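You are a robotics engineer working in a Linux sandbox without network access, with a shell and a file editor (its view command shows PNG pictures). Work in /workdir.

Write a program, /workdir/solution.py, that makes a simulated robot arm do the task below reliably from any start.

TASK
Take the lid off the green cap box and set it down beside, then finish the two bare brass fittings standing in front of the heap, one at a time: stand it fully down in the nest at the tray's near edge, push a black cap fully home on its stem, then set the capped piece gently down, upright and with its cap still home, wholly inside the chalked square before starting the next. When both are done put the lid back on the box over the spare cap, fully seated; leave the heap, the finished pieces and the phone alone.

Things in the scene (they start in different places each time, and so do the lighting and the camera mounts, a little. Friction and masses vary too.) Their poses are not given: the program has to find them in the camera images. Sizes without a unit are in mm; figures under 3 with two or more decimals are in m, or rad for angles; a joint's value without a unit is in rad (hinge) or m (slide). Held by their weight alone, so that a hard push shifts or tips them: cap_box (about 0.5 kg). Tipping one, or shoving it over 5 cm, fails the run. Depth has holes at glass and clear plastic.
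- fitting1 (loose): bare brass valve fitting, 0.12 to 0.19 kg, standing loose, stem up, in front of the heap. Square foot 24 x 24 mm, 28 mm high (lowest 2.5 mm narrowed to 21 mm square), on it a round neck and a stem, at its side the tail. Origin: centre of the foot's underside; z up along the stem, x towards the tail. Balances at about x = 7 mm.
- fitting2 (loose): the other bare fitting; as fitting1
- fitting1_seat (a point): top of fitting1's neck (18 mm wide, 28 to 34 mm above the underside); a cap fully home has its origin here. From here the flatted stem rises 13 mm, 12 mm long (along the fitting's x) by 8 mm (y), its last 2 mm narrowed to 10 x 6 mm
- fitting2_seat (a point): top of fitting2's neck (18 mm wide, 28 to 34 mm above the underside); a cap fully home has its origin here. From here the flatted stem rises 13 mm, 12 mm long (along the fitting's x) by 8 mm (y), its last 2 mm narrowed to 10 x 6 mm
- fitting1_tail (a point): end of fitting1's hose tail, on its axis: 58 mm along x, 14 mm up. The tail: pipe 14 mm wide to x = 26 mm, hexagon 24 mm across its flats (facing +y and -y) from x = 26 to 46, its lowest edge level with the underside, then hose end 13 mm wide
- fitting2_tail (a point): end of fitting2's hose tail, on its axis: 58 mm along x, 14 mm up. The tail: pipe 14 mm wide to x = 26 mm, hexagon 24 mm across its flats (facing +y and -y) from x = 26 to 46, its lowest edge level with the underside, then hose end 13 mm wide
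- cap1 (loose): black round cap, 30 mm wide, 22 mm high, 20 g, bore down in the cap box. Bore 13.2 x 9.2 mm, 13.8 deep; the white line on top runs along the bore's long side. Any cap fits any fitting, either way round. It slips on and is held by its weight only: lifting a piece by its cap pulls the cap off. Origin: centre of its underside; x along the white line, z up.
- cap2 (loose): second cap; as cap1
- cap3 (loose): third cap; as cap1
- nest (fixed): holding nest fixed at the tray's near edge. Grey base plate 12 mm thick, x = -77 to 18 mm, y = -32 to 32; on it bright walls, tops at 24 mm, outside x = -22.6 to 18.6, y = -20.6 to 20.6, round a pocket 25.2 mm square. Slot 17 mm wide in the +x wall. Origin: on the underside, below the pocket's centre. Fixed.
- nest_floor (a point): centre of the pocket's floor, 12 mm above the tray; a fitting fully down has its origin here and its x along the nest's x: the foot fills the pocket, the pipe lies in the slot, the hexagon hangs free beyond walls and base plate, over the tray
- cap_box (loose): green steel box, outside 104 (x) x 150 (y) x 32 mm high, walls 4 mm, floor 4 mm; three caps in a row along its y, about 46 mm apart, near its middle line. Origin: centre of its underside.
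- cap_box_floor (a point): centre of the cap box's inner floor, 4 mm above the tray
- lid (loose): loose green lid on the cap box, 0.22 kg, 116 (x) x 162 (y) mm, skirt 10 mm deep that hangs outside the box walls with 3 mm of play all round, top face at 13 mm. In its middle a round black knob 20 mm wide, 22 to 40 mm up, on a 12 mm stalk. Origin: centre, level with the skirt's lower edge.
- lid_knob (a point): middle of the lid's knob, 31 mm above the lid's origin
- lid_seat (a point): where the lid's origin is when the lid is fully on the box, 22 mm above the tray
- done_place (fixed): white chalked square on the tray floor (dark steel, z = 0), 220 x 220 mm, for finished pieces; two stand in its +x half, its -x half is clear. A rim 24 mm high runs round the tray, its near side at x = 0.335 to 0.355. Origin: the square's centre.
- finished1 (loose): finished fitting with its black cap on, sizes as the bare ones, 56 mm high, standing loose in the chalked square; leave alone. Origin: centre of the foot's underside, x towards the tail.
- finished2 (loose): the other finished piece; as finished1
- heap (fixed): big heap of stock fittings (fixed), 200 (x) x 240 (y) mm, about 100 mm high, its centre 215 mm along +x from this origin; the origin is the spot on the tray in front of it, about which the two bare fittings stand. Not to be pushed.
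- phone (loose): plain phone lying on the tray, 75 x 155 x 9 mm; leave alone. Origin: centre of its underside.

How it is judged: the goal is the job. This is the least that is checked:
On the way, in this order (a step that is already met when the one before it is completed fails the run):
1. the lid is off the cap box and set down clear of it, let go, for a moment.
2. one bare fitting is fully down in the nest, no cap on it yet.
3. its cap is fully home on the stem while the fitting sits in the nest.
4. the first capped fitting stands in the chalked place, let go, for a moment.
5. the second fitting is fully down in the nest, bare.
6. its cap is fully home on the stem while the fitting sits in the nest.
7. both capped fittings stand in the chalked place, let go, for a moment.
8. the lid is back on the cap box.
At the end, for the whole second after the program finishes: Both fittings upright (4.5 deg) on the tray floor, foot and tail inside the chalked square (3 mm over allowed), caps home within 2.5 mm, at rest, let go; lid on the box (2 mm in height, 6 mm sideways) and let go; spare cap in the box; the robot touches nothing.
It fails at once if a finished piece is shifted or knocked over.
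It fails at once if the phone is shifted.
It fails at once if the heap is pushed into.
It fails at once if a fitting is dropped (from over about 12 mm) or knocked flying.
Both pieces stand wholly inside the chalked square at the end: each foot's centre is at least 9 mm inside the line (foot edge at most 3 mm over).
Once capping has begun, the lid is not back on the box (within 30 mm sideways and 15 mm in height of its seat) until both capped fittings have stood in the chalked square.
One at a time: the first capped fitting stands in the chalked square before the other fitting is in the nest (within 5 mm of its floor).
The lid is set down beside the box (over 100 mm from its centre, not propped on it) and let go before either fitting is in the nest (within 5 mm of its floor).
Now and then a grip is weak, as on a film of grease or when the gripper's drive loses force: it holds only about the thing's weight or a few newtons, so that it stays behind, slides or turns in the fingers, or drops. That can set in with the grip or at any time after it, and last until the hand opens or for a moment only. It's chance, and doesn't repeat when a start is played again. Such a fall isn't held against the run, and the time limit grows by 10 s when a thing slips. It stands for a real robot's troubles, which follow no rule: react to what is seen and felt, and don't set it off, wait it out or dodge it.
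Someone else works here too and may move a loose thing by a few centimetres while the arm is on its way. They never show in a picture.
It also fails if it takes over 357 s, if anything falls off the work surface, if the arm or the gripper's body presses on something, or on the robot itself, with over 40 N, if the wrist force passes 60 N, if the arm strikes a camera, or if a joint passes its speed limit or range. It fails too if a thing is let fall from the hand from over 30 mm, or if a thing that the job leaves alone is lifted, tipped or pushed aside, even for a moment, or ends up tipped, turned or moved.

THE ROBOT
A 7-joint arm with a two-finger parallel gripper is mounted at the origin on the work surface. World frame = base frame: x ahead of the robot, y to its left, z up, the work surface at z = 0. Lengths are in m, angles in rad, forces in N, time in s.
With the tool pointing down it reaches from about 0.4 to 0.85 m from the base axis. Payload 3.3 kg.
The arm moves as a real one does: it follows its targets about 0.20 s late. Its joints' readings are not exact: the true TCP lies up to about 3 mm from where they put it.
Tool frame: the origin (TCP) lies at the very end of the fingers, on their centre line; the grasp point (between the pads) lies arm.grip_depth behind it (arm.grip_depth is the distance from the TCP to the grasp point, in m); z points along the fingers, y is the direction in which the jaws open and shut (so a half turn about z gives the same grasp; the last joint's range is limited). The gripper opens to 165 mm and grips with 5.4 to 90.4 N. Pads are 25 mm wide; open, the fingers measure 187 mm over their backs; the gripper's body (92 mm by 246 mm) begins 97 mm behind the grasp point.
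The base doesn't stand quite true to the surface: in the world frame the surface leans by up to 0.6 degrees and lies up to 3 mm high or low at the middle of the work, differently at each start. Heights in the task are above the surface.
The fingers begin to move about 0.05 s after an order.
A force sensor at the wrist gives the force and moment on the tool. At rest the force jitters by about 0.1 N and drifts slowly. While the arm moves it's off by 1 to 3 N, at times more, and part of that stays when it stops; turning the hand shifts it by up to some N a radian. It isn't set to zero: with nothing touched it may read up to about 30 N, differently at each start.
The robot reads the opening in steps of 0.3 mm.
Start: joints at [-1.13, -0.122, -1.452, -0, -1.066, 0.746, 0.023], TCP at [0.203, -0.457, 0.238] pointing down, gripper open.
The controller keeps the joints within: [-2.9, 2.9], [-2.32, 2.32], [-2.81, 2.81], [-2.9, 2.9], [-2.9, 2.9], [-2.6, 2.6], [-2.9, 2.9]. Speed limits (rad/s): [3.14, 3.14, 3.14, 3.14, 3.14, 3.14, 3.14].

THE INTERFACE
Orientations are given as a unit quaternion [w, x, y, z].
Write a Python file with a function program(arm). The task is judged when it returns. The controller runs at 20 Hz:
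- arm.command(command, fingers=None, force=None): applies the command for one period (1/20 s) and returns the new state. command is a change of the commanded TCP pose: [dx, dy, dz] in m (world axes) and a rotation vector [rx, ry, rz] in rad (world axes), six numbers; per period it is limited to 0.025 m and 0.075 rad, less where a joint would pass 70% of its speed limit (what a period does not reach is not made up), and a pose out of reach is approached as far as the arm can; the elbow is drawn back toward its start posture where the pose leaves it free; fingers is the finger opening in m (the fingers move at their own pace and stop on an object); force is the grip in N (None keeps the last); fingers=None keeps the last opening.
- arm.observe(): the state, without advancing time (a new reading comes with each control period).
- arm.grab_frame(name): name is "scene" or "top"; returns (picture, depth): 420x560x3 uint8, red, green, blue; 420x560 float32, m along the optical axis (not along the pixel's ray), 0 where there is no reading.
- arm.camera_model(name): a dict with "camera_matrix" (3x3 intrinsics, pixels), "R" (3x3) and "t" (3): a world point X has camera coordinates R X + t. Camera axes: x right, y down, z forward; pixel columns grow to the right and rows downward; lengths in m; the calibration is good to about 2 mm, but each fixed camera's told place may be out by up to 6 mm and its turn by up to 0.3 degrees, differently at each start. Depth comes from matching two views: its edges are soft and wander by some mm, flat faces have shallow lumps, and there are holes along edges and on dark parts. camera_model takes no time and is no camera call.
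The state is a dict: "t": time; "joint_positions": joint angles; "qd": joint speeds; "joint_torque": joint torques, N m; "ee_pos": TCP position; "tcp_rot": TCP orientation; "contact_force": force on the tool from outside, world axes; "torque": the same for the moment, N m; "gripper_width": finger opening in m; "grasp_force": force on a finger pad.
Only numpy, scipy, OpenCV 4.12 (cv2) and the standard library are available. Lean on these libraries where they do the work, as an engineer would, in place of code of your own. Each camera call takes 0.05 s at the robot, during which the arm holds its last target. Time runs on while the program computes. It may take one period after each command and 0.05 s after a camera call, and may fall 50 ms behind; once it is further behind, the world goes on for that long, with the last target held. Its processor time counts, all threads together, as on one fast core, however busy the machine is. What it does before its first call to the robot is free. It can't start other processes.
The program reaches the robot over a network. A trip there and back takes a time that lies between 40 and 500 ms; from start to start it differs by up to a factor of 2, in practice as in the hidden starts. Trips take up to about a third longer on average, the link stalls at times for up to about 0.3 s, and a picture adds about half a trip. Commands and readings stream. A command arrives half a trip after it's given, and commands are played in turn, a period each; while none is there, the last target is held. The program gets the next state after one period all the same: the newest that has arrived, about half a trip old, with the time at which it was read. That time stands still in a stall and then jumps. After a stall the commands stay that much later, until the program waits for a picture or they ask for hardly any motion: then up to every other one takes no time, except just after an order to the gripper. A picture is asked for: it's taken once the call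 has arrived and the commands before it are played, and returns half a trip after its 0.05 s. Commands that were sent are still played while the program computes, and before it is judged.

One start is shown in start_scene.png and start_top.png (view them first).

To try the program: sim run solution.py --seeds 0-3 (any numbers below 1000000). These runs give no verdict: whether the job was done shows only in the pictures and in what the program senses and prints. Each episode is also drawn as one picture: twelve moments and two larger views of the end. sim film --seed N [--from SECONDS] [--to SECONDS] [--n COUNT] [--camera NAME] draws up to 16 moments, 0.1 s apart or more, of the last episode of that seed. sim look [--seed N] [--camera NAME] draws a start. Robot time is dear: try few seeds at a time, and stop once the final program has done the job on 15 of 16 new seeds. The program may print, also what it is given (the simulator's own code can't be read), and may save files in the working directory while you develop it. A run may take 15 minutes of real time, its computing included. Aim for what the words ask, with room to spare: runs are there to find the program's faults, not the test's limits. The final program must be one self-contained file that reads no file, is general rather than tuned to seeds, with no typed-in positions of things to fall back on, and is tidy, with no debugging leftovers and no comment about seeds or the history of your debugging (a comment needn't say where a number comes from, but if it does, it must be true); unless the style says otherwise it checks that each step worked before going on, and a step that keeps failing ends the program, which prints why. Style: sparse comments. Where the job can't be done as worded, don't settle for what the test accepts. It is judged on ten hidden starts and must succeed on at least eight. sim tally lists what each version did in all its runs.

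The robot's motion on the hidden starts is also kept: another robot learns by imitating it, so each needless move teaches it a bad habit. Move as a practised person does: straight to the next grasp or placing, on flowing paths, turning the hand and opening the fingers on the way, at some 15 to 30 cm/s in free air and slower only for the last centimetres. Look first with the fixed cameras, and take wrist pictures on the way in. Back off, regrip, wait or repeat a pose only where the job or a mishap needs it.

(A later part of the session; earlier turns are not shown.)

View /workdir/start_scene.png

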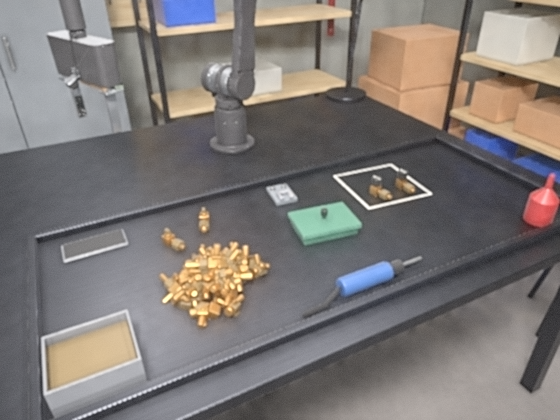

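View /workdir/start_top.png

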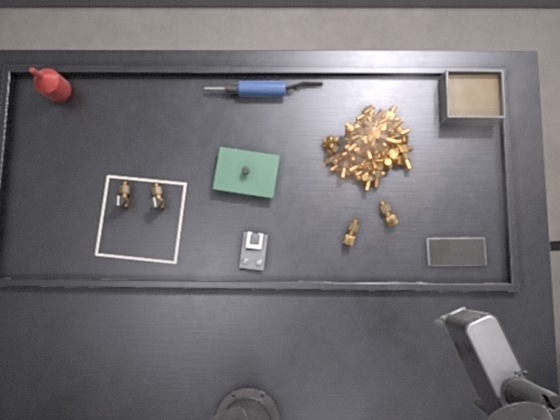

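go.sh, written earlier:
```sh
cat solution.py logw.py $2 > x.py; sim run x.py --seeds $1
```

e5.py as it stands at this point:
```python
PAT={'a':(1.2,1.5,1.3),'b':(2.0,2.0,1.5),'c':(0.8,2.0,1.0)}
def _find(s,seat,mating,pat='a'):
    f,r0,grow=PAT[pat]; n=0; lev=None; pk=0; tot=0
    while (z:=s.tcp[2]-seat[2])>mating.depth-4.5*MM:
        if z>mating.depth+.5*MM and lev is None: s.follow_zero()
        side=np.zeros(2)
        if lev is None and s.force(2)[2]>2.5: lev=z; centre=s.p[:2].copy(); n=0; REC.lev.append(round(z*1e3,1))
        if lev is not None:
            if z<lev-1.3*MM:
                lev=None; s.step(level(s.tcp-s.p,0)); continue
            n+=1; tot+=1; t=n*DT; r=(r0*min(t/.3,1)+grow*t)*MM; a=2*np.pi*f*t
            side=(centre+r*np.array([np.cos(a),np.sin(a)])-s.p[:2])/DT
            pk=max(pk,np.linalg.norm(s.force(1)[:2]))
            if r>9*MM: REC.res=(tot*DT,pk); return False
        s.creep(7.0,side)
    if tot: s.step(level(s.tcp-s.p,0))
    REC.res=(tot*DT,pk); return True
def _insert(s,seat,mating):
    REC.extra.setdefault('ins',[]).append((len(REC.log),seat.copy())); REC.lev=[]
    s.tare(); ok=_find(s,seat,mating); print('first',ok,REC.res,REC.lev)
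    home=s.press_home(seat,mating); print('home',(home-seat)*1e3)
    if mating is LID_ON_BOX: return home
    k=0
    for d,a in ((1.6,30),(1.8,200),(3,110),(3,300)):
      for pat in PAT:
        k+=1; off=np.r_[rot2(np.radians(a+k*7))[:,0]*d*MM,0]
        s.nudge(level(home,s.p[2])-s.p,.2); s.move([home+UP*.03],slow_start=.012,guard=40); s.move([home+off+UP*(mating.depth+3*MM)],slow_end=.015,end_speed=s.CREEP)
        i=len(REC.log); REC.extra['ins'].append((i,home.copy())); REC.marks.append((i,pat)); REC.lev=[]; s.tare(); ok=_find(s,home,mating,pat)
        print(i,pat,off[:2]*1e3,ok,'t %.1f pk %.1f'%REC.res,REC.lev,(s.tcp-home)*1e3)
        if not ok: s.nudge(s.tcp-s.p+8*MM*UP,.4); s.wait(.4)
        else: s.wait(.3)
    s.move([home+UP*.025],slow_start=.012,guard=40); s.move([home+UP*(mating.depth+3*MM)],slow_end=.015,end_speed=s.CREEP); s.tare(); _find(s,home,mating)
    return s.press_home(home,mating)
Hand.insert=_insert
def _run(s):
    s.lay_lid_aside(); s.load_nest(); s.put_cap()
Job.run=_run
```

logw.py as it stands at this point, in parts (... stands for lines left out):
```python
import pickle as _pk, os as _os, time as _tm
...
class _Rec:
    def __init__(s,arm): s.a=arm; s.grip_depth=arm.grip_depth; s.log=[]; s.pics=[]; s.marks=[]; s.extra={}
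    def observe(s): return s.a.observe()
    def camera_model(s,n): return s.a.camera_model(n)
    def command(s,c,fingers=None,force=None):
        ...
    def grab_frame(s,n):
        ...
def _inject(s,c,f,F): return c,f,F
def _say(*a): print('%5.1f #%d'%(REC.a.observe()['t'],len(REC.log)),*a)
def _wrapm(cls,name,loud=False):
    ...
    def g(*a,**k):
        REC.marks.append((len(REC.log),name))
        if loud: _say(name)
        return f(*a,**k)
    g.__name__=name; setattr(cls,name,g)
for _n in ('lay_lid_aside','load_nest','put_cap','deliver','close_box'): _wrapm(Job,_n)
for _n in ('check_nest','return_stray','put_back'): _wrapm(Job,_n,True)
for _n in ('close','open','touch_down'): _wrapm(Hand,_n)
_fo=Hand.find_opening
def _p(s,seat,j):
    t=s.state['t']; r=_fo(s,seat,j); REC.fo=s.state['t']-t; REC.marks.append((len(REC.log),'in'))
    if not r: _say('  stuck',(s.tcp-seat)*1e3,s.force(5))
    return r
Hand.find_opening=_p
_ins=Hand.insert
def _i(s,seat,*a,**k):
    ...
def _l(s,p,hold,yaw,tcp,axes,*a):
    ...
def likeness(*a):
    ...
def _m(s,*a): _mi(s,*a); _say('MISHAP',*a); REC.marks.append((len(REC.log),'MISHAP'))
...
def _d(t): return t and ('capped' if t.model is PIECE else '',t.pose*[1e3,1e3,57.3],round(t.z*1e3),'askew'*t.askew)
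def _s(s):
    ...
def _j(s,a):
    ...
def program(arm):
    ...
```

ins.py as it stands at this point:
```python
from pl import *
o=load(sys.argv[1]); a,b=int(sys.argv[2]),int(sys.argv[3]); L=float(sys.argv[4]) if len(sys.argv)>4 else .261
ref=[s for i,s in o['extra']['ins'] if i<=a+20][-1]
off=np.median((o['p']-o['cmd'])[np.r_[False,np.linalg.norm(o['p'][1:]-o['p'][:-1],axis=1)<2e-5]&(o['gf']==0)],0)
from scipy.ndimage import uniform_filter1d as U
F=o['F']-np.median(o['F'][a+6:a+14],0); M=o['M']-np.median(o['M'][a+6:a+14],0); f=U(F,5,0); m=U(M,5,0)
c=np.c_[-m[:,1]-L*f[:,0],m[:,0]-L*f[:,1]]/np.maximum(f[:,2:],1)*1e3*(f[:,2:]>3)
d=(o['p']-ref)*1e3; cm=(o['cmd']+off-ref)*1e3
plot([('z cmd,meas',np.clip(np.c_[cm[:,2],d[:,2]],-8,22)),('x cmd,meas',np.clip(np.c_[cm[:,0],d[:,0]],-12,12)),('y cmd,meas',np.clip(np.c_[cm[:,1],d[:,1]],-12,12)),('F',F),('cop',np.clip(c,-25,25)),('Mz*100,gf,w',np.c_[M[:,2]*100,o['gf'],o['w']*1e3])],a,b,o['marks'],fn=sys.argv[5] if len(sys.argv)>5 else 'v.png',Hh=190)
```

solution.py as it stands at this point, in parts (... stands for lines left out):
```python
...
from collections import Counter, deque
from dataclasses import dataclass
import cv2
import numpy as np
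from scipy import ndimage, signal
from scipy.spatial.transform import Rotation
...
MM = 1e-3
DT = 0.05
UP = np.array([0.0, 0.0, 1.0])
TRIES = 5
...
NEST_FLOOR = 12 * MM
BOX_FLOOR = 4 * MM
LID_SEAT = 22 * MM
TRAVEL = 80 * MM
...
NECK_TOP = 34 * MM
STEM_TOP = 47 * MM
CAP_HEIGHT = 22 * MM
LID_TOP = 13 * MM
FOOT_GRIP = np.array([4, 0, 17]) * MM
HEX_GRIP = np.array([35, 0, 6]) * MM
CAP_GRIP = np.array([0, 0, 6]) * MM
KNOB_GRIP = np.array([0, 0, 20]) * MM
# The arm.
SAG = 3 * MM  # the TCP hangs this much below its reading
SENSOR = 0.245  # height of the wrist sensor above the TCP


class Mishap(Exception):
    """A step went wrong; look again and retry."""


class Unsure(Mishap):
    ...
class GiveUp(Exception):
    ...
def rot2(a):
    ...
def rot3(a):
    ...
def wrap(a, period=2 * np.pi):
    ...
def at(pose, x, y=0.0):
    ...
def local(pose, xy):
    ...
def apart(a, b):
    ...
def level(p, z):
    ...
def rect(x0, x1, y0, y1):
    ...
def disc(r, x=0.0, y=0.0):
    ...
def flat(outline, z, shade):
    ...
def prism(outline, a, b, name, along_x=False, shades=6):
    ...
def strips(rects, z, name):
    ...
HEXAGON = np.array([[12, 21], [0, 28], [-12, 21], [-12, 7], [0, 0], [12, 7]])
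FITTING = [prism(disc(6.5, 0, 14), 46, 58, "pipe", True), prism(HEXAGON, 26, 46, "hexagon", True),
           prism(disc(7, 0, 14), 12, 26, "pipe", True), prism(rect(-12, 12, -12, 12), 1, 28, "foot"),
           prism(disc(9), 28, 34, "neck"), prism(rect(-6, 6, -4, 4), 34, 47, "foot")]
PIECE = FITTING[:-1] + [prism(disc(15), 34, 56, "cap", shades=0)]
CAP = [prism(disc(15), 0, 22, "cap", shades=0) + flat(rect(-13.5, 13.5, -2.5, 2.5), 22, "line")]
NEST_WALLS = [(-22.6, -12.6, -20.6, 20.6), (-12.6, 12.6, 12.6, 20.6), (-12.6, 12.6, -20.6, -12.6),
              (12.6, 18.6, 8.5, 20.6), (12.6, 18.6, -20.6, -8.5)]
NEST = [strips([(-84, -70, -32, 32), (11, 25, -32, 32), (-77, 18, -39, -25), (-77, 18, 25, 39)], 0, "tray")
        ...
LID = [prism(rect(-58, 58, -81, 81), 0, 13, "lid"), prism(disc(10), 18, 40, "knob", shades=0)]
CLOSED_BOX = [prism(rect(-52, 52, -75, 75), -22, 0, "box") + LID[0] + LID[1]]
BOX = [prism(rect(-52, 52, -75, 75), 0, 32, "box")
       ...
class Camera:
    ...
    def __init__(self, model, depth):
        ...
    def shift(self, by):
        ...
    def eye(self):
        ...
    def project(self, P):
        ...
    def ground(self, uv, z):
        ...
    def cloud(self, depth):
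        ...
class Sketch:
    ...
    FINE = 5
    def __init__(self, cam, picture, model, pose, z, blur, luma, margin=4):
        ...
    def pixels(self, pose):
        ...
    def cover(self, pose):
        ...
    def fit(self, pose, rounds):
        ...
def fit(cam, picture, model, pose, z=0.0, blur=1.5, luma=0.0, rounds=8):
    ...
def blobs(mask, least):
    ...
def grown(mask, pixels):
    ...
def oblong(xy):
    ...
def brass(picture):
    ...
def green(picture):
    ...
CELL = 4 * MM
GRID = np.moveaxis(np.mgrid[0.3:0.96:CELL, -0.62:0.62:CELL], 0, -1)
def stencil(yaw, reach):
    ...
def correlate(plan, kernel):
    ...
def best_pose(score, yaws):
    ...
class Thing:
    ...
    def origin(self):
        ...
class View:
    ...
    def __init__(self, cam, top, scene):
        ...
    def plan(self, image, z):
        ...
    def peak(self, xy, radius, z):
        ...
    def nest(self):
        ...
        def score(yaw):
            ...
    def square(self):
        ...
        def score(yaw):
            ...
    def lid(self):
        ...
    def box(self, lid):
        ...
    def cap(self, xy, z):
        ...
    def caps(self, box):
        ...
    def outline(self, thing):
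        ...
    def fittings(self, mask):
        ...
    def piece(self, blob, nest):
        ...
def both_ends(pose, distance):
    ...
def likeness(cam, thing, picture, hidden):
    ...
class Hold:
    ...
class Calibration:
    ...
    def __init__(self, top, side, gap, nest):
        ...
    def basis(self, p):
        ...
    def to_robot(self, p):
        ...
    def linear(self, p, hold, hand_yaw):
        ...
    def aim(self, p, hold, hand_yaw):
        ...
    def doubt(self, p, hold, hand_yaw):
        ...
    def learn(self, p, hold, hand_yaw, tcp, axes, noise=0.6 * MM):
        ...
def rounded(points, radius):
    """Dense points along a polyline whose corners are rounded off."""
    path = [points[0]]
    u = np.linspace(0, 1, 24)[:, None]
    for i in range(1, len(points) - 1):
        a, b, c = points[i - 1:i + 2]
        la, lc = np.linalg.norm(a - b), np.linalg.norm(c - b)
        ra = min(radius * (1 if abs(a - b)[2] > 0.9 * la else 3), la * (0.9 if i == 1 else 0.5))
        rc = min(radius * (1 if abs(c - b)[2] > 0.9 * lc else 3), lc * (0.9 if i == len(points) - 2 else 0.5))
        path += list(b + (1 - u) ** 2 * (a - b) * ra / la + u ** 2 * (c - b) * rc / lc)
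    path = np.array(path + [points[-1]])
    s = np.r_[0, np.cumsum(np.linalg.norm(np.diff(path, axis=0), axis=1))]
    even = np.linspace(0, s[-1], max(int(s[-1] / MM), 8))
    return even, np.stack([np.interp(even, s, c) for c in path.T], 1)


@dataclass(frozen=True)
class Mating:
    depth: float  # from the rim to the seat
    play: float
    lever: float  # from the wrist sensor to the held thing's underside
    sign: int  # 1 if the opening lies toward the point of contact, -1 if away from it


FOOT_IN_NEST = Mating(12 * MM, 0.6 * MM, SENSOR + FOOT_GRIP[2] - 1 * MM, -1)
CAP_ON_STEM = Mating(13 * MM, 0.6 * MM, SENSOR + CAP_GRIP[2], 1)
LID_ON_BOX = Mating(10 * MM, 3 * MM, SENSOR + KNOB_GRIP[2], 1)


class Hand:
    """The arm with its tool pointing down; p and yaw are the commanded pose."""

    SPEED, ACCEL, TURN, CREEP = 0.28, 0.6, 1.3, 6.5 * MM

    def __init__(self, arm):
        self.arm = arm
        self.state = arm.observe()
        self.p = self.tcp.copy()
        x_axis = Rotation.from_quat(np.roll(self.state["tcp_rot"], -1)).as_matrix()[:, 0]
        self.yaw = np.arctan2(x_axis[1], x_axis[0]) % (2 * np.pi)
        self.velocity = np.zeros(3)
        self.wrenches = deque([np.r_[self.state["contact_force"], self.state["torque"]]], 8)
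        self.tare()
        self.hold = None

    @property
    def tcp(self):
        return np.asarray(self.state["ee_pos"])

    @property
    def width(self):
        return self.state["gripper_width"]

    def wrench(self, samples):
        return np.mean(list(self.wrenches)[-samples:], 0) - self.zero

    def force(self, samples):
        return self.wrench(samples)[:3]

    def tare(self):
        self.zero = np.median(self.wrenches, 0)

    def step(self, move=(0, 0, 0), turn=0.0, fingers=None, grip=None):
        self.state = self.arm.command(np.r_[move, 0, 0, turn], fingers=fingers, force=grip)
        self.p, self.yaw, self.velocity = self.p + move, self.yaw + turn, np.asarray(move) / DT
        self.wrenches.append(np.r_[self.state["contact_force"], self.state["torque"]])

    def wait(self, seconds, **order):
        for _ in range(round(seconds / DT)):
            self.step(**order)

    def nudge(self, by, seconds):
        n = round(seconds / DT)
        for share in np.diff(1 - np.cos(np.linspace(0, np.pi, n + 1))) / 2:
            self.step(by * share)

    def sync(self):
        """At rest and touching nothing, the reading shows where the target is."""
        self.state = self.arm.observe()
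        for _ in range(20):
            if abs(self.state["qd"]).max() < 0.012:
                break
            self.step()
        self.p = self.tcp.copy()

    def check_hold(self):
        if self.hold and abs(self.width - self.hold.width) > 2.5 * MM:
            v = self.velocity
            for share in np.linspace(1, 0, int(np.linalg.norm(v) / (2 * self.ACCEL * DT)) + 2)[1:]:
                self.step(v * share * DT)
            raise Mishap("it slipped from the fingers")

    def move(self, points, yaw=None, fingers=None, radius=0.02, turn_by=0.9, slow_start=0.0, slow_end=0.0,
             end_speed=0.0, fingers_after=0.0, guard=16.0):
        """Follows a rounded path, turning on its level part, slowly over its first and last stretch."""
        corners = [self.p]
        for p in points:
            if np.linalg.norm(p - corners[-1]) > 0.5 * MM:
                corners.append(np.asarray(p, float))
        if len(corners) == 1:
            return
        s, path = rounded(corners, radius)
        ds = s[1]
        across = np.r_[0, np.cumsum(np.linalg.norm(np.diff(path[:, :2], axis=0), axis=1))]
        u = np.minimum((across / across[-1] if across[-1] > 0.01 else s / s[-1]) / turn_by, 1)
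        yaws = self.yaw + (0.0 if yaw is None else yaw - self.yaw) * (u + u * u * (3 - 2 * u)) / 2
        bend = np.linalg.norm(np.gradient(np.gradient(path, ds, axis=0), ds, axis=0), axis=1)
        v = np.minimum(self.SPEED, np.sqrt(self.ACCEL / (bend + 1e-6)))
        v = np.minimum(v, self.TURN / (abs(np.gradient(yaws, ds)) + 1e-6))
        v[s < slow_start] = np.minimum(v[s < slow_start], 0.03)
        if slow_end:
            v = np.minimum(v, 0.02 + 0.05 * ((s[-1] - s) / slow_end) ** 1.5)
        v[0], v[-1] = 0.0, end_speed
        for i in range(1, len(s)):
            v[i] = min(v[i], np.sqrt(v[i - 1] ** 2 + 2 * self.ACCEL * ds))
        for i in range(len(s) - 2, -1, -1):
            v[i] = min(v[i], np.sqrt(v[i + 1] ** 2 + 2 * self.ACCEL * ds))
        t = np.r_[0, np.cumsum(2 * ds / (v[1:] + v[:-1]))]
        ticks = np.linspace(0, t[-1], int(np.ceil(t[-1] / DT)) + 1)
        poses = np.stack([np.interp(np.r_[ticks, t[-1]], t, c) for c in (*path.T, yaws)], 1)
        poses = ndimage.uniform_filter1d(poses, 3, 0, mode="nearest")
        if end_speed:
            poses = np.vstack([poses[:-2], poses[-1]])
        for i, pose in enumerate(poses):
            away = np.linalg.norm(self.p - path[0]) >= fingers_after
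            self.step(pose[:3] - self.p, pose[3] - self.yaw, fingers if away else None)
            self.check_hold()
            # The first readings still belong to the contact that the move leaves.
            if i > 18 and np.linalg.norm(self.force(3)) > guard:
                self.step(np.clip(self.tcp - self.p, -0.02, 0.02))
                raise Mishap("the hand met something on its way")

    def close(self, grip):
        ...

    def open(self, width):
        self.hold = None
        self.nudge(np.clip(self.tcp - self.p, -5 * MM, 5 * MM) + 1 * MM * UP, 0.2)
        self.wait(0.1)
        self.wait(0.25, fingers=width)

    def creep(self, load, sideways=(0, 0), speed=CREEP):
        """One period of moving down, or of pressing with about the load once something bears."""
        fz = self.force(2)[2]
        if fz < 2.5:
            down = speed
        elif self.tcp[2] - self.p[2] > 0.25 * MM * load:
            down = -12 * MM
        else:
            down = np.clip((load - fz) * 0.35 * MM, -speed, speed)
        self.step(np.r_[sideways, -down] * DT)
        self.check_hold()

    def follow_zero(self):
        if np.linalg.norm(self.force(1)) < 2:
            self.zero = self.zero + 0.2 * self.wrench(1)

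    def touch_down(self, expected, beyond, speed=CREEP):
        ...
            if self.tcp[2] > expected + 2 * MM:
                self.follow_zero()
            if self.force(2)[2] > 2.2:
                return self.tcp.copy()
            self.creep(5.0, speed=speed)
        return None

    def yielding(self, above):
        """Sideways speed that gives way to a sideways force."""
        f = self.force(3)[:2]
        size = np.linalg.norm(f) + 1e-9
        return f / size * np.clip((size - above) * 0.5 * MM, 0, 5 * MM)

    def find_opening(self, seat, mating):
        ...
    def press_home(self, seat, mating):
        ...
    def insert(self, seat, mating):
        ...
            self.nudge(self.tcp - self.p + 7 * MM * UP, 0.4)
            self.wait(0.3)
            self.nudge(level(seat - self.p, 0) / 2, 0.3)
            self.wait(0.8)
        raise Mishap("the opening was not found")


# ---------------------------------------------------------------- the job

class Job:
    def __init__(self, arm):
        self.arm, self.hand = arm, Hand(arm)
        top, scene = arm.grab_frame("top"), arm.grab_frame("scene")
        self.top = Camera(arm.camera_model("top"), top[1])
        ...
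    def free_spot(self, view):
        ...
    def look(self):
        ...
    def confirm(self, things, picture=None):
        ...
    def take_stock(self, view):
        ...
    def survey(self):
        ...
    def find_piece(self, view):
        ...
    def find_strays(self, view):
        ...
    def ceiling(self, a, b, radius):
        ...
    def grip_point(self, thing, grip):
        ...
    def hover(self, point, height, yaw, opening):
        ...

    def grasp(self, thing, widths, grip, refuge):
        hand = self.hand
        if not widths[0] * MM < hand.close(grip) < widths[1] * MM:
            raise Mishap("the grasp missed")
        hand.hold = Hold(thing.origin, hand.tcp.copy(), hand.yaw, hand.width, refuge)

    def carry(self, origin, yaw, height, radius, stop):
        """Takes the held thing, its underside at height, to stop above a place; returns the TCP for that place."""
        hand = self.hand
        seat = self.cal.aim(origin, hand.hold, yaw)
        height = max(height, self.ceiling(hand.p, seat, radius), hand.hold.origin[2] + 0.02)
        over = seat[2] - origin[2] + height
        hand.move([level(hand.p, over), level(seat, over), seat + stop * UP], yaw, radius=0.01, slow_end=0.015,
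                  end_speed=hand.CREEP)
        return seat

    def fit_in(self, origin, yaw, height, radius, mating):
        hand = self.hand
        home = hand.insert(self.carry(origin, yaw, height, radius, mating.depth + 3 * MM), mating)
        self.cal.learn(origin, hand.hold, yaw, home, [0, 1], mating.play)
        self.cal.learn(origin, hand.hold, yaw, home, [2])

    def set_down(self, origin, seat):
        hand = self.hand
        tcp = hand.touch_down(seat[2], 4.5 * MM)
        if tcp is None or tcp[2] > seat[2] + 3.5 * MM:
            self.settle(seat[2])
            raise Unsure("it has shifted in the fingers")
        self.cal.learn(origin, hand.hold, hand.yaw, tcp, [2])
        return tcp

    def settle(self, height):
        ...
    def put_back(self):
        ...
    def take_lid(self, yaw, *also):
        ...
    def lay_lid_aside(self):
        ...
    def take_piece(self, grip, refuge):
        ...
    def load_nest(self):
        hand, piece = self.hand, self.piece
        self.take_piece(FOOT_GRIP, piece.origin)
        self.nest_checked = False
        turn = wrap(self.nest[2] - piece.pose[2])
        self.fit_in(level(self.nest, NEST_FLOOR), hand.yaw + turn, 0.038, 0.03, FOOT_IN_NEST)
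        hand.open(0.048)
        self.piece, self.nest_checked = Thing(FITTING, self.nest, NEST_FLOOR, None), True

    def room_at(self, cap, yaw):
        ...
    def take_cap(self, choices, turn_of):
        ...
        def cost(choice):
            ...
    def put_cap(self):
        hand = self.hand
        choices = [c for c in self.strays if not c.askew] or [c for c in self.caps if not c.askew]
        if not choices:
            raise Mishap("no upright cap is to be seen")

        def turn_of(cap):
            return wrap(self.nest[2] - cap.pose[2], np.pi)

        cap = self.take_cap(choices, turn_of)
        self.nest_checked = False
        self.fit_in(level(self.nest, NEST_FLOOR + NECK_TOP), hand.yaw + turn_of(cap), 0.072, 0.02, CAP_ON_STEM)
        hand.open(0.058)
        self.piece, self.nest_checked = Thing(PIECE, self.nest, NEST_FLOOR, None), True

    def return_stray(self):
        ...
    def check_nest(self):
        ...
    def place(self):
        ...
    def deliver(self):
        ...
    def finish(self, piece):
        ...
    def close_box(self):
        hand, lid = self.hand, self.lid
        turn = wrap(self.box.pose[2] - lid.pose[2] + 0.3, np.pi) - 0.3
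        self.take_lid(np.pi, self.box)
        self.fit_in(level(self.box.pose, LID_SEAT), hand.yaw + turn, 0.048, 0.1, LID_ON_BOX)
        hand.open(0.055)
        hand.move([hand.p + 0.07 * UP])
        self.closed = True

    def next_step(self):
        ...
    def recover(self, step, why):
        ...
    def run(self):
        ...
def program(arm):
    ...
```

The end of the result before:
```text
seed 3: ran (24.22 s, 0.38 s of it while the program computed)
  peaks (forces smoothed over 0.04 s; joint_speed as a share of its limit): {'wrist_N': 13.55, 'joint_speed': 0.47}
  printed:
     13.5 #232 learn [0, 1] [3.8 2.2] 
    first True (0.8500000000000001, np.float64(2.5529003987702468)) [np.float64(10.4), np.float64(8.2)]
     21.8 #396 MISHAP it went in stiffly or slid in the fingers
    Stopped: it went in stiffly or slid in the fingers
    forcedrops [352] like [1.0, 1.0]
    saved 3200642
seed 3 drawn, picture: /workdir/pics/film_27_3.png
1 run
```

```bash
cd /workdir; python3 - <<'E'
s=open('e5.py').read()
s=s.replace("""    home=s.press_home(seat,mating); print('home',(home-seat)*1e3)
""","""    def regrip(home):
        h=s.hold; s.wait(.5); s.open(h.width+.006); s.move([home]); s.wait(.6); s.close(50); s.hold=h; print('regrip')
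    try: home=s.press_home(seat,mating)
    except Unsure: home=level(s.tcp,seat[2]); regrip(home)
    print('home',(home-seat)*1e3)
""")
s=s.replace("        else: s.wait(.3)\n","""        else:
            s.wait(.3)
            if s.state['grasp_force']<25: s.move([home]); regrip(home)
""")
open('e5.py','w').write(s)
E
sh go.sh 3 e5.py
```

```text
seed 3: ran (227.77 s, 0.57 s of it while the program computed)
  peaks (forces smoothed over 0.04 s; joint_speed as a share of its limit): {'wrist_N': 25.18, 'joint_speed': 0.46}
  printed:
     13.5 #232 learn [0, 1] [3.9 2.1] 
    first True (5.5, np.float64(8.94837802463831)) [np.float64(8.3)]
    home [ 1.4 -2.1 -1.2]
    525 a [1.3 1. ] True t 2.9 pk 2.6 [np.float64(9.4)] [0.2 0.  6.2]
    647 b [1.2 1.1] True t 3.0 pk 3.5 [np.float64(9.5)] [0.1 1.2 7.6]
    772 c [1.  1.2] True t 2.8 pk 2.7 [np.float64(9.5)] [0.2 0.  6.8]
    892 a [-1.2 -1.3] True t 4.0 pk 6.8 [np.float64(9.4)] [-1.4  0.9  7.3]
    1048 b [-1.  -1.5] True t 2.8 pk 6.7 [np.float64(9.4)] [-1.  -0.3  7.2]
    1168 c [-0.8 -1.6] False t 11.7 pk 9.8 [np.float64(9.4), np.float64(9.5)] [-1.9  1.5  9. ]
    1479 a [-2.8  1.1] False t 6.1 pk 9.5 [np.float64(11.7), np.float64(9.4)] [-3.3  2.5  9.8]
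    1664 b [-2.9  0.7] False t 5.1 pk 6.3 [np.float64(11.8), np.float64(9.3)] [-2.9  2.4  9.5]
    1830 c [-3.   0.4] True t 7.4 pk 6.7 [np.float64(11.8), np.float64(9.5)] [0.2 0.9 6.3]
    2039 a [3.  0.5] True t 2.7 pk 3.6 [np.float64(11.8)] [-1.2 -0.1  6.5]
    2174 b [2.9 0.9] True t 5.4 pk 4.8 [np.float64(11.8), np.float64(9.3)] [-0.3 -0.   5.4]
    2359 c [2.7 1.2] True t 2.4 pk 3.5 [np.float64(11.8), np.float64(9.5)] [0.1 1.1 7. ]
    first True (0.15000000000000002, np.float64(1.2840158839133133)) [np.float64(10.2)]
    home [-0.9  0.9 -0.4]
    2754 a [1.3 1. ] True t 0.4 pk 1.0 [np.float64(8.9)] [1.1 1.5 8.5]
    2829 b [1.2 1.1] True t 0.4 pk 1.5 [np.float64(8.9)] [0.9 1.6 8.5]
    2904 c [1.  1.2] True t 0.4 pk 1.8 [np.float64(9.0)] [0.8 1.6 8.4]
    2981 a [-1.2 -1.3] True t 0.1 pk 0.4 [np.float64(8.8)] [-1.5 -0.8  8.3]
    3052 b [-1.  -1.5] True t 0.2 pk 0.3 [np.float64(8.8)] [-0.7 -1.   7.5]
    3123 c [-0.8 -1.6] True t 0.1 pk 0.4 [np.float64(8.7)] [-0.8 -1.1  7.4]
    3194 a [-2.8  1.1] False t 6.2 pk 4.3 [np.float64(10.7), np.float64(8.6)] [-2.6  4.8  9.7]
    3390 b [-2.9  0.7] False t 5.1 pk 4.1 [np.float64(10.8), np.float64(8.8)] [-5.   2.3  9.8]
    3562 c [-3.   0.4] False t 10.5 pk 3.5 [np.float64(12.0), np.float64(10.6)] [-3.   7.2 10.5]
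    3837 a [3.  0.5] True t 8.1 pk 5.6 [np.float64(11.3), np.float64(9.2)] [ 1.1 -2.4  7.8]
    4077 b [2.9 0.9] True t 2.9 pk 3.1 [np.float64(10.9)] [-0.1  0.1  7.9]
    4219 c [2.7 1.2] True t 5.1 pk 3.1 [np.float64(10.9), np.float64(8.9)] [1.1 0.3 8.4]
    Done.
    forcedrops [2723] like [1.0, 1.0, 1.0, 0.99]
    saved 4056742
seed 3 drawn, picture: /workdir/pics/film_28_3.png
1 run
```

```bash
cd /workdir; sed -i 's/^off=.*/i0=[i for i,s in o["marks"] if s=="close"][0]+9; off=(o["p"]-o["cmd"])[i0]/' ins.py; python3 ins.py 4056742 892 1830; python3 ins.py 4056742 3123 4020 .25 v2.png
```

View /workdir/v.png

View /workdir/v2.png

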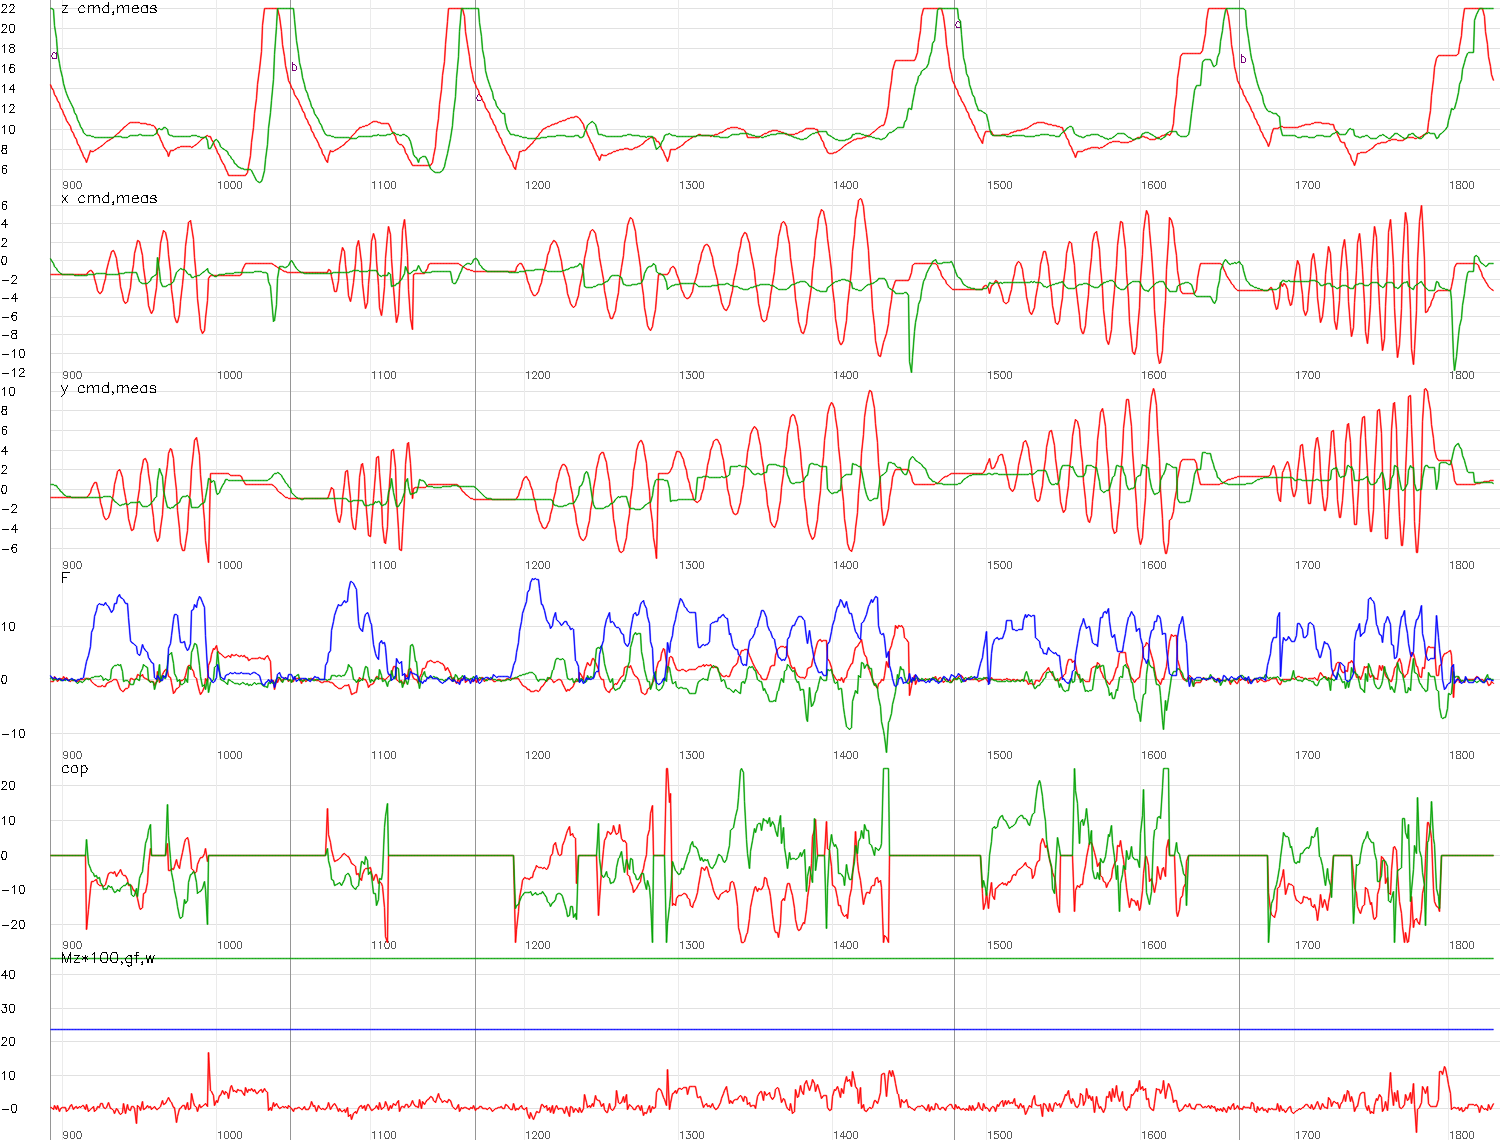

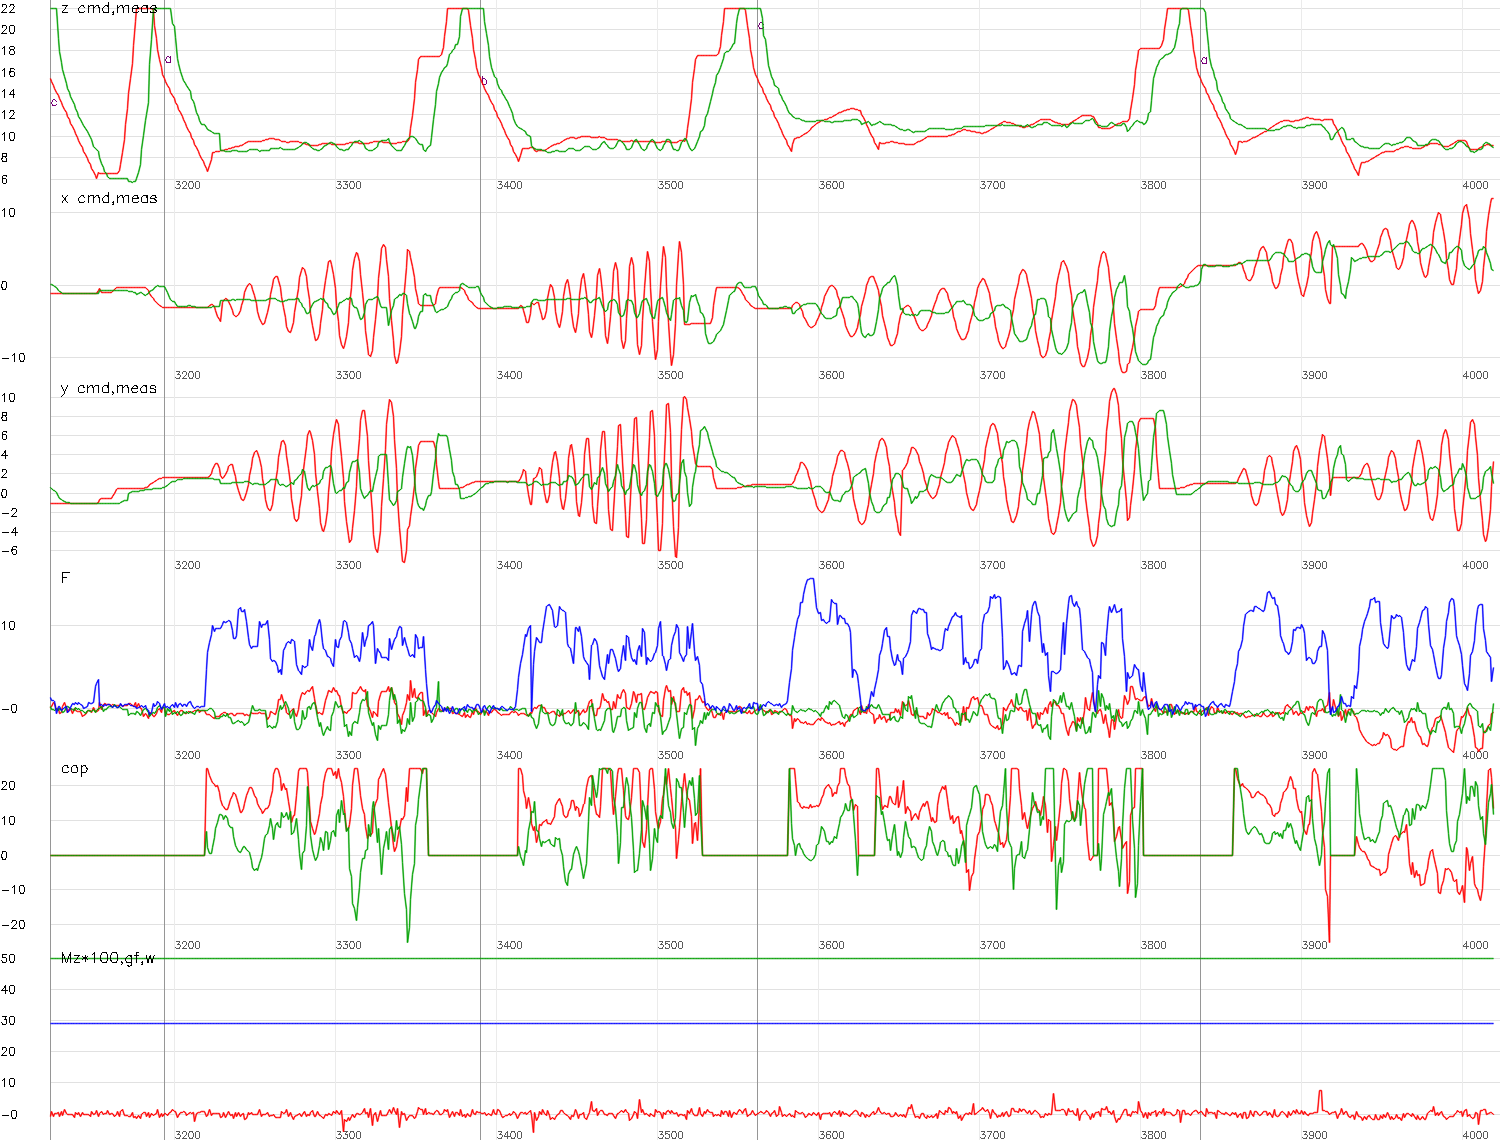

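```bash
cd /workdir; python3 - <<'E'
s=open('solution.py').read()
s=s.replace("SENSOR = 0.245  # height of the wrist sensor above the TCP\n","")
a=s.index("@dataclass(frozen=True)"); b=s.index("class Hand:")
s=s[:a]+'''@dataclass(frozen=True)
class Mating:
    """A close fit is entered leaning, a little to one side, and slid until the low corner meets the other part's."""
    depth: float  # from the rim to the seat
    lean: float  # about each axis, the leading corner down
    aside: float  # along each axis
    reach: float  # from the TCP to the held thing's underside


FOOT_IN_NEST = Mating(12 * MM, 0.08, 1.3 * MM, FOOT_GRIP[2])
CAP_ON_STEM = Mating(13 * MM, -0.08, 0.8 * MM, CAP_GRIP[2])
LID_ON_BOX = Mating(10 * MM, -0.02, 0.0, KNOB_GRIP[2])


'''+s[b:]
s=s.replace('''    """The arm with its tool pointing down; p and yaw are the commanded pose."""''','''    """The arm. Its target is an upright pose p, yaw, leant by a rotation vector about a pivot below the TCP."""''')
s=s.replace('''        self.state = arm.observe()
        self.p = self.tcp.copy()
        x_axis = Rotation.from_quat(np.roll(self.state["tcp_rot"], -1)).as_matrix()[:, 0]
        self.yaw = np.arctan2(x_axis[1], x_axis[0]) % (2 * np.pi)
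        self.velocity = np.zeros(3)
        self.wrenches = deque([np.r_[self.state["contact_force"], self.state["torque"]]], 8)
''','''        self.state = arm.observe()
        self.lean, self.pivot = np.zeros(3), 0.0
        self.p = self.tcp
        self.yaw = np.arctan2(self.axes[1, 0], self.axes[0, 0]) % (2 * np.pi)
        self.velocity = np.zeros(3)
        self.forces = deque([self.state["contact_force"]], 8)
''')
s=s.replace('''    @property
    def tcp(self):
        return np.asarray(self.state["ee_pos"])
''','''    @property
    def axes(self):
        return Rotation.from_quat(np.roll(self.state["tcp_rot"], -1)).as_matrix()

    @property
    def tcp(self):
        return self.state["ee_pos"] + self.pivot * (self.axes[:, 2] + UP)
''')
a=s.index("    def wrench(self"); b=s.index("    def wait(self")
s=s[:a]+'''    def force(self, samples):
        return np.mean(list(self.forces)[-samples:], 0) - self.zero

    def tare(self):
        self.zero = np.median(self.forces, 0)

    def step(self, move=(0, 0, 0), turn=0.0, lean=(0, 0, 0), fingers=None, grip=None):
        old, new = Rotation.from_rotvec(self.lean), Rotation.from_rotvec(self.lean + lean)
        swing = self.pivot * (new.apply(UP) - old.apply(UP))
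        rotation = (new * Rotation.from_rotvec(turn * UP) * old.inv()).as_rotvec()
        self.state = self.arm.command(np.r_[move + swing, rotation], fingers=fingers, force=grip)
        self.p, self.yaw, self.lean = self.p + move, self.yaw + turn, self.lean + lean
        self.velocity = np.asarray(move) / DT
        self.forces.append(self.state["contact_force"])

'''+s[b:]
s=s.replace("self.tcp.copy()","self.tcp").replace("hand.tcp.copy()","hand.tcp").replace("0.2 * self.wrench(1)","0.2 * self.force(1)")
s=s.replace("def move(self, points, yaw=None, fingers=None, radius=0.02,","def move(self, points, yaw=None, fingers=None, lean=(0, 0, 0), radius=0.02,")
s=s.replace("""        yaws = self.yaw + (0.0 if yaw is None else yaw - self.yaw) * (u + u * u * (3 - 2 * u)) / 2
""","""        turn = np.r_[0.0 if yaw is None else yaw - self.yaw, lean - self.lean]
        u = (u + u * u * (3 - 2 * u)) / 2
        angles = np.r_[self.yaw, self.lean] + u[:, None] * turn
""").replace("abs(np.gradient(yaws, ds)) + 1e-6","np.linalg.norm(turn) * np.gradient(u, ds) + 1e-6").replace("(*path.T, yaws)","(*path.T, *angles.T)")
s=s.replace("pose[3] - self.yaw, fingers if away","pose[3] - self.yaw, pose[4:] - self.lean, fingers if away")
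s=s.replace("def creep(self, load, sideways=(0, 0), speed=CREEP):","def creep(self, load, sideways=(0, 0), lean=(0, 0, 0), speed=CREEP):").replace("self.step(np.r_[sideways, -down] * DT)","self.step(np.r_[sideways, -down] * DT, lean=lean)")
a=s.index("    def yielding"); b=s.index("# ---------------------------------------------------------------- the job")
s=s[:a]+'''    def yielding(self):
        """Sideways speed that gives way to a sideways force."""
        f = self.force(3)[:2]
        size = np.linalg.norm(f) + 1e-9
        return f / size * np.clip((size - 1.0) * 0.8 * MM, 0, 5 * MM)

    def enter(self, seat, mating, corner):
        """Presses down and, if the thing lands on an edge, pushes it toward the corner; True once it is in."""
        pushing = 0
        while (z := self.tcp[2] - seat[2]) > mating.depth - 4.5 * MM:
            if z > mating.depth + 0.5 * MM and not pushing:
                self.follow_zero()
            if pushing or self.force(2)[2] > 2.5:
                if z > mating.depth + 5 * MM:
                    raise Mishap("it hangs too low in the fingers")
                pushing += 1
            if pushing > 60 or self.p[2] < seat[2] - 0.01:
                return False
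            self.creep(7.0, corner * 12 * MM * (0 < pushing <= 12))
        self.step(level(self.tcp - self.p, 0) * bool(pushing))
        return True

    def press_home(self, seat):
        """Straightens up and presses on; returns the TCP once the thing has run in freely and stopped at its seat."""
        drag, free, load, upright = [], self.tcp, 8.0, -self.lean / 10
        for i in range(160):
            z, fz = self.tcp[2] - seat[2], self.force(2)[2]
            if fz < 2.0:
                free = self.tcp
            if z > 2.5 * MM or i < 10:
                drag.append(fz)
                load = min(load + 0.2 * (fz > 5), 16.0)
            elif fz > 4.0 or (fz > 2.2 and z < -1.5 * MM):
                if min(drag[-10:]) > 2.0:
                    raise Unsure("it went in stiffly or slid in the fingers")
                return level(free, self.tcp[2])
            if z < -3.5 * MM:
                raise Unsure("it slid in the fingers")
            self.creep(load, self.yielding(), upright * (i < 10))
        raise Unsure("it stopped short")

    def insert(self, seat, mating, corner):
        for _ in range(4):
            start = self.p
            self.tare()
            if self.enter(seat, mating, corner):
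                return self.press_home(seat)
            # Caught by its narrowed end, it has gone just past the opening; else it has missed it altogether.
            stop = self.tcp
            caught = apart(stop, start) < 6 * MM
            again = level((stop if caught else start)[:2] - 3 * MM * corner, seat[2] + mating.depth)
            self.nudge(stop - self.p + 4 * MM * UP, 0.3)
            self.move([again + 0.014 * UP], lean=self.lean)
            self.move([again + 3 * MM * UP], lean=self.lean, slow_end=0.015, end_speed=self.CREEP)
        raise Mishap("the opening was not found")


'''+s[b:]
a=s.index("    def carry(self"); b=s.index("    def set_down")
s=s[:a]+'''    def carry(self, origin, yaw, height, radius, stop, aside=0.0, lean=(0, 0, 0)):
        """Takes the held thing, its underside at height, to stop above a place; returns the TCP for that place."""
        hand = self.hand
        seat = self.cal.aim(origin, hand.hold, yaw)
        height = max(height, self.ceiling(hand.p, seat, radius), hand.hold.origin[2] + 0.02)
        over = seat[2] - origin[2] + height
        hand.move([level(hand.p, over), level(seat + aside, over), seat + aside + stop * UP], yaw, lean=lean,
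                  radius=0.01, slow_end=0.015, end_speed=hand.CREEP)
        return seat

    def fit_in(self, origin, heading, yaw, height, radius, mating):
        hand = self.hand
        corner = rot2(heading) @ (-1, np.sign(origin[1] - hand.p[1]) or 1)
        hand.pivot = mating.reach
        seat = self.carry(origin, yaw, height, radius, mating.depth + 3.5 * MM, level(-mating.aside * corner, 0),
                          mating.lean * np.cross(UP, level(corner, 0)))
        home = hand.insert(seat, mating, corner)
        self.cal.learn(origin, hand.hold, yaw, home, [0, 1], 3 * MM if mating is LID_ON_BOX else 0.7 * MM)
        self.cal.learn(origin, hand.hold, yaw, home, [2])

'''+s[b:]
s=s.replace("NEST_FLOOR), hand.yaw + turn, 0.038","NEST_FLOOR), self.nest[2], hand.yaw + turn, 0.038").replace("NECK_TOP), hand.yaw + turn_of(cap), 0.072","NECK_TOP), self.nest[2], hand.yaw + turn_of(cap), 0.074").replace("LID_SEAT), hand.yaw + turn, 0.048","LID_SEAT), self.box.pose[2], hand.yaw + turn, 0.05")
open('solution.py','w').write(s)
s=open('logw.py').read()
s=s.replace("Hand.find_opening","Hand.enter").replace("def _p(s,seat,j):","def _p(s,seat,*j):").replace("_fo(s,seat,j)","_fo(s,seat,*j)")
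open('logw.py','w').write(s)
E
cat > e5.py <<'E'
_old=Hand.insert
def _insert(s,seat,mating,corner):
    lean=s.lean.copy()
    def regrip(home):
        h=s.hold; s.wait(.5); s.open(h.width+.006); s.move([home]); s.wait(.6); s.close(50); s.hold=h; print('regrip')
    def go(seat):
        try:
            r=_old(s,seat,mating,corner)
            if s.state['grasp_force']<25: regrip(r)
            return r
        except Unsure:
            regrip(level(s.tcp,seat[2])); return level(s.tcp,seat[2])
    home=go(seat); print('corner',corner)
    sg=np.sign(corner@rot2(REC.extra['job']['nest'][2])); R=rot2(REC.extra['job']['nest'][2])
    for e in ERR:
        off=level(R@(-sg*np.array(e))*MM,0); st=home+off-level(corner,0)*mating.aside
        s.nudge(s.tcp-s.p,.2); s.move([s.p+UP*.02,st+UP*.032],slow_start=.012,guard=40,radius=.003); s.move([st+UP*(mating.depth+3.5*MM)],lean=lean,slow_end=.015,end_speed=s.CREEP,turn_by=.5)
        print('err',e,end=' '); r=go(home)
    return home
ERR=[(0,0),(1.5,1.5),(-1.5,1.5),(1.5,-1.5),(3,0),(0,3),(-3,0),(0,-3)]
Hand.insert=_insert
def _run(s):
    s.lay_lid_aside(); s.load_nest(); s.put_cap()
Job.run=_run
E
sh go.sh 3 e5.py
```

```text
seed 3: ran (100.02 s, 0.47 s of it while the program computed)
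  peaks (forces smoothed over 0.04 s; joint_speed as a share of its limit): {'wrist_N': 22.85, 'joint_speed': 0.47}
  printed:
     13.6 #232 learn [0, 1] [3.8 2.2] 
     22.0 #398   stuck [-1.5 -4.   9.9] [3.1 5.8 6.8]
     27.4 #507 insert 312 12 find 3.0 took 9.8 err [ 0.3 -1.2 -1.3]
    corner [-0.9 -1.1]
    err (0, 0)  33.1 #620 insert 540 12 find 2.0 took 4.0 err [1.1 0.2 0.1]
    err (1.5, 1.5)  38.8 #734   stuck [-0.3 -1.1  9. ] [5.1 7.7 3. ]
     43.9 #837   stuck [-0.2 -1.1  8.8] [4.8 9.6 3.4]
     51.0 #978 insert 653 12 find 4.0 took 16.2 err [1.1 0.2 0. ]
    err (-1.5, 1.5)  56.7 #1092   stuck [-0.4 -1.3 10.1] [6.8 7.4 4.7]
     62.2 #1203 insert 1011 12 find 2.3 took 9.6 err [1.1 0.1 0. ]
    err (1.5, -1.5)  68.1 #1321 insert 1236 12 find 2.1 took 4.3 err [1.1 0.2 0.1]
    err (3, 0)  75.3 #1464 insert 1354 12 find 3.6 took 5.5 err [0.9 0.2 0.1]
    err (0, 3)  81.0 #1578   stuck [-2.  -2.5 11.3] [6.2 2.2 4.9]
     86.1 #1680   stuck [-1.8  0.2 10.8] [ 2.4  0.3 11.5]
     91.2 #1782   stuck [-0.   1.8  9.2] [ 0.  -5.4 10.2]
     96.4 #1886   stuck [ 1.6  6.6 12. ] [ 0.4 -1.1  7.8]
     97.7 #1911 MISHAP the opening was not found
    Stopped: the opening was not found
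    forcedrops [] like [1.0, 1.0]
    saved 4540942
seed 3 drawn, picture: /workdir/pics/film_29_3.png
1 run
```

```bash
cd /workdir; python3 - <<'E'
s=open('ins.py').read()
s=s.replace("('cop',np.clip(c,-25,25))","('lean deg',Rot.from_quat(o['quat'],scalar_first=True).as_matrix()[:,:2,2]*57.3)")
s=s.replace("d=(o['p']-ref)*1e3;","d=(o['p']+(L-.245)*(Rot.from_quat(o['quat'],scalar_first=True).as_matrix()[:,:,2]+[0,0,1])-ref)*1e3;")
open('ins.py','w').write(s)
E
python3 ins.py 4540942 540 1210 .262
```

View /workdir/v.png

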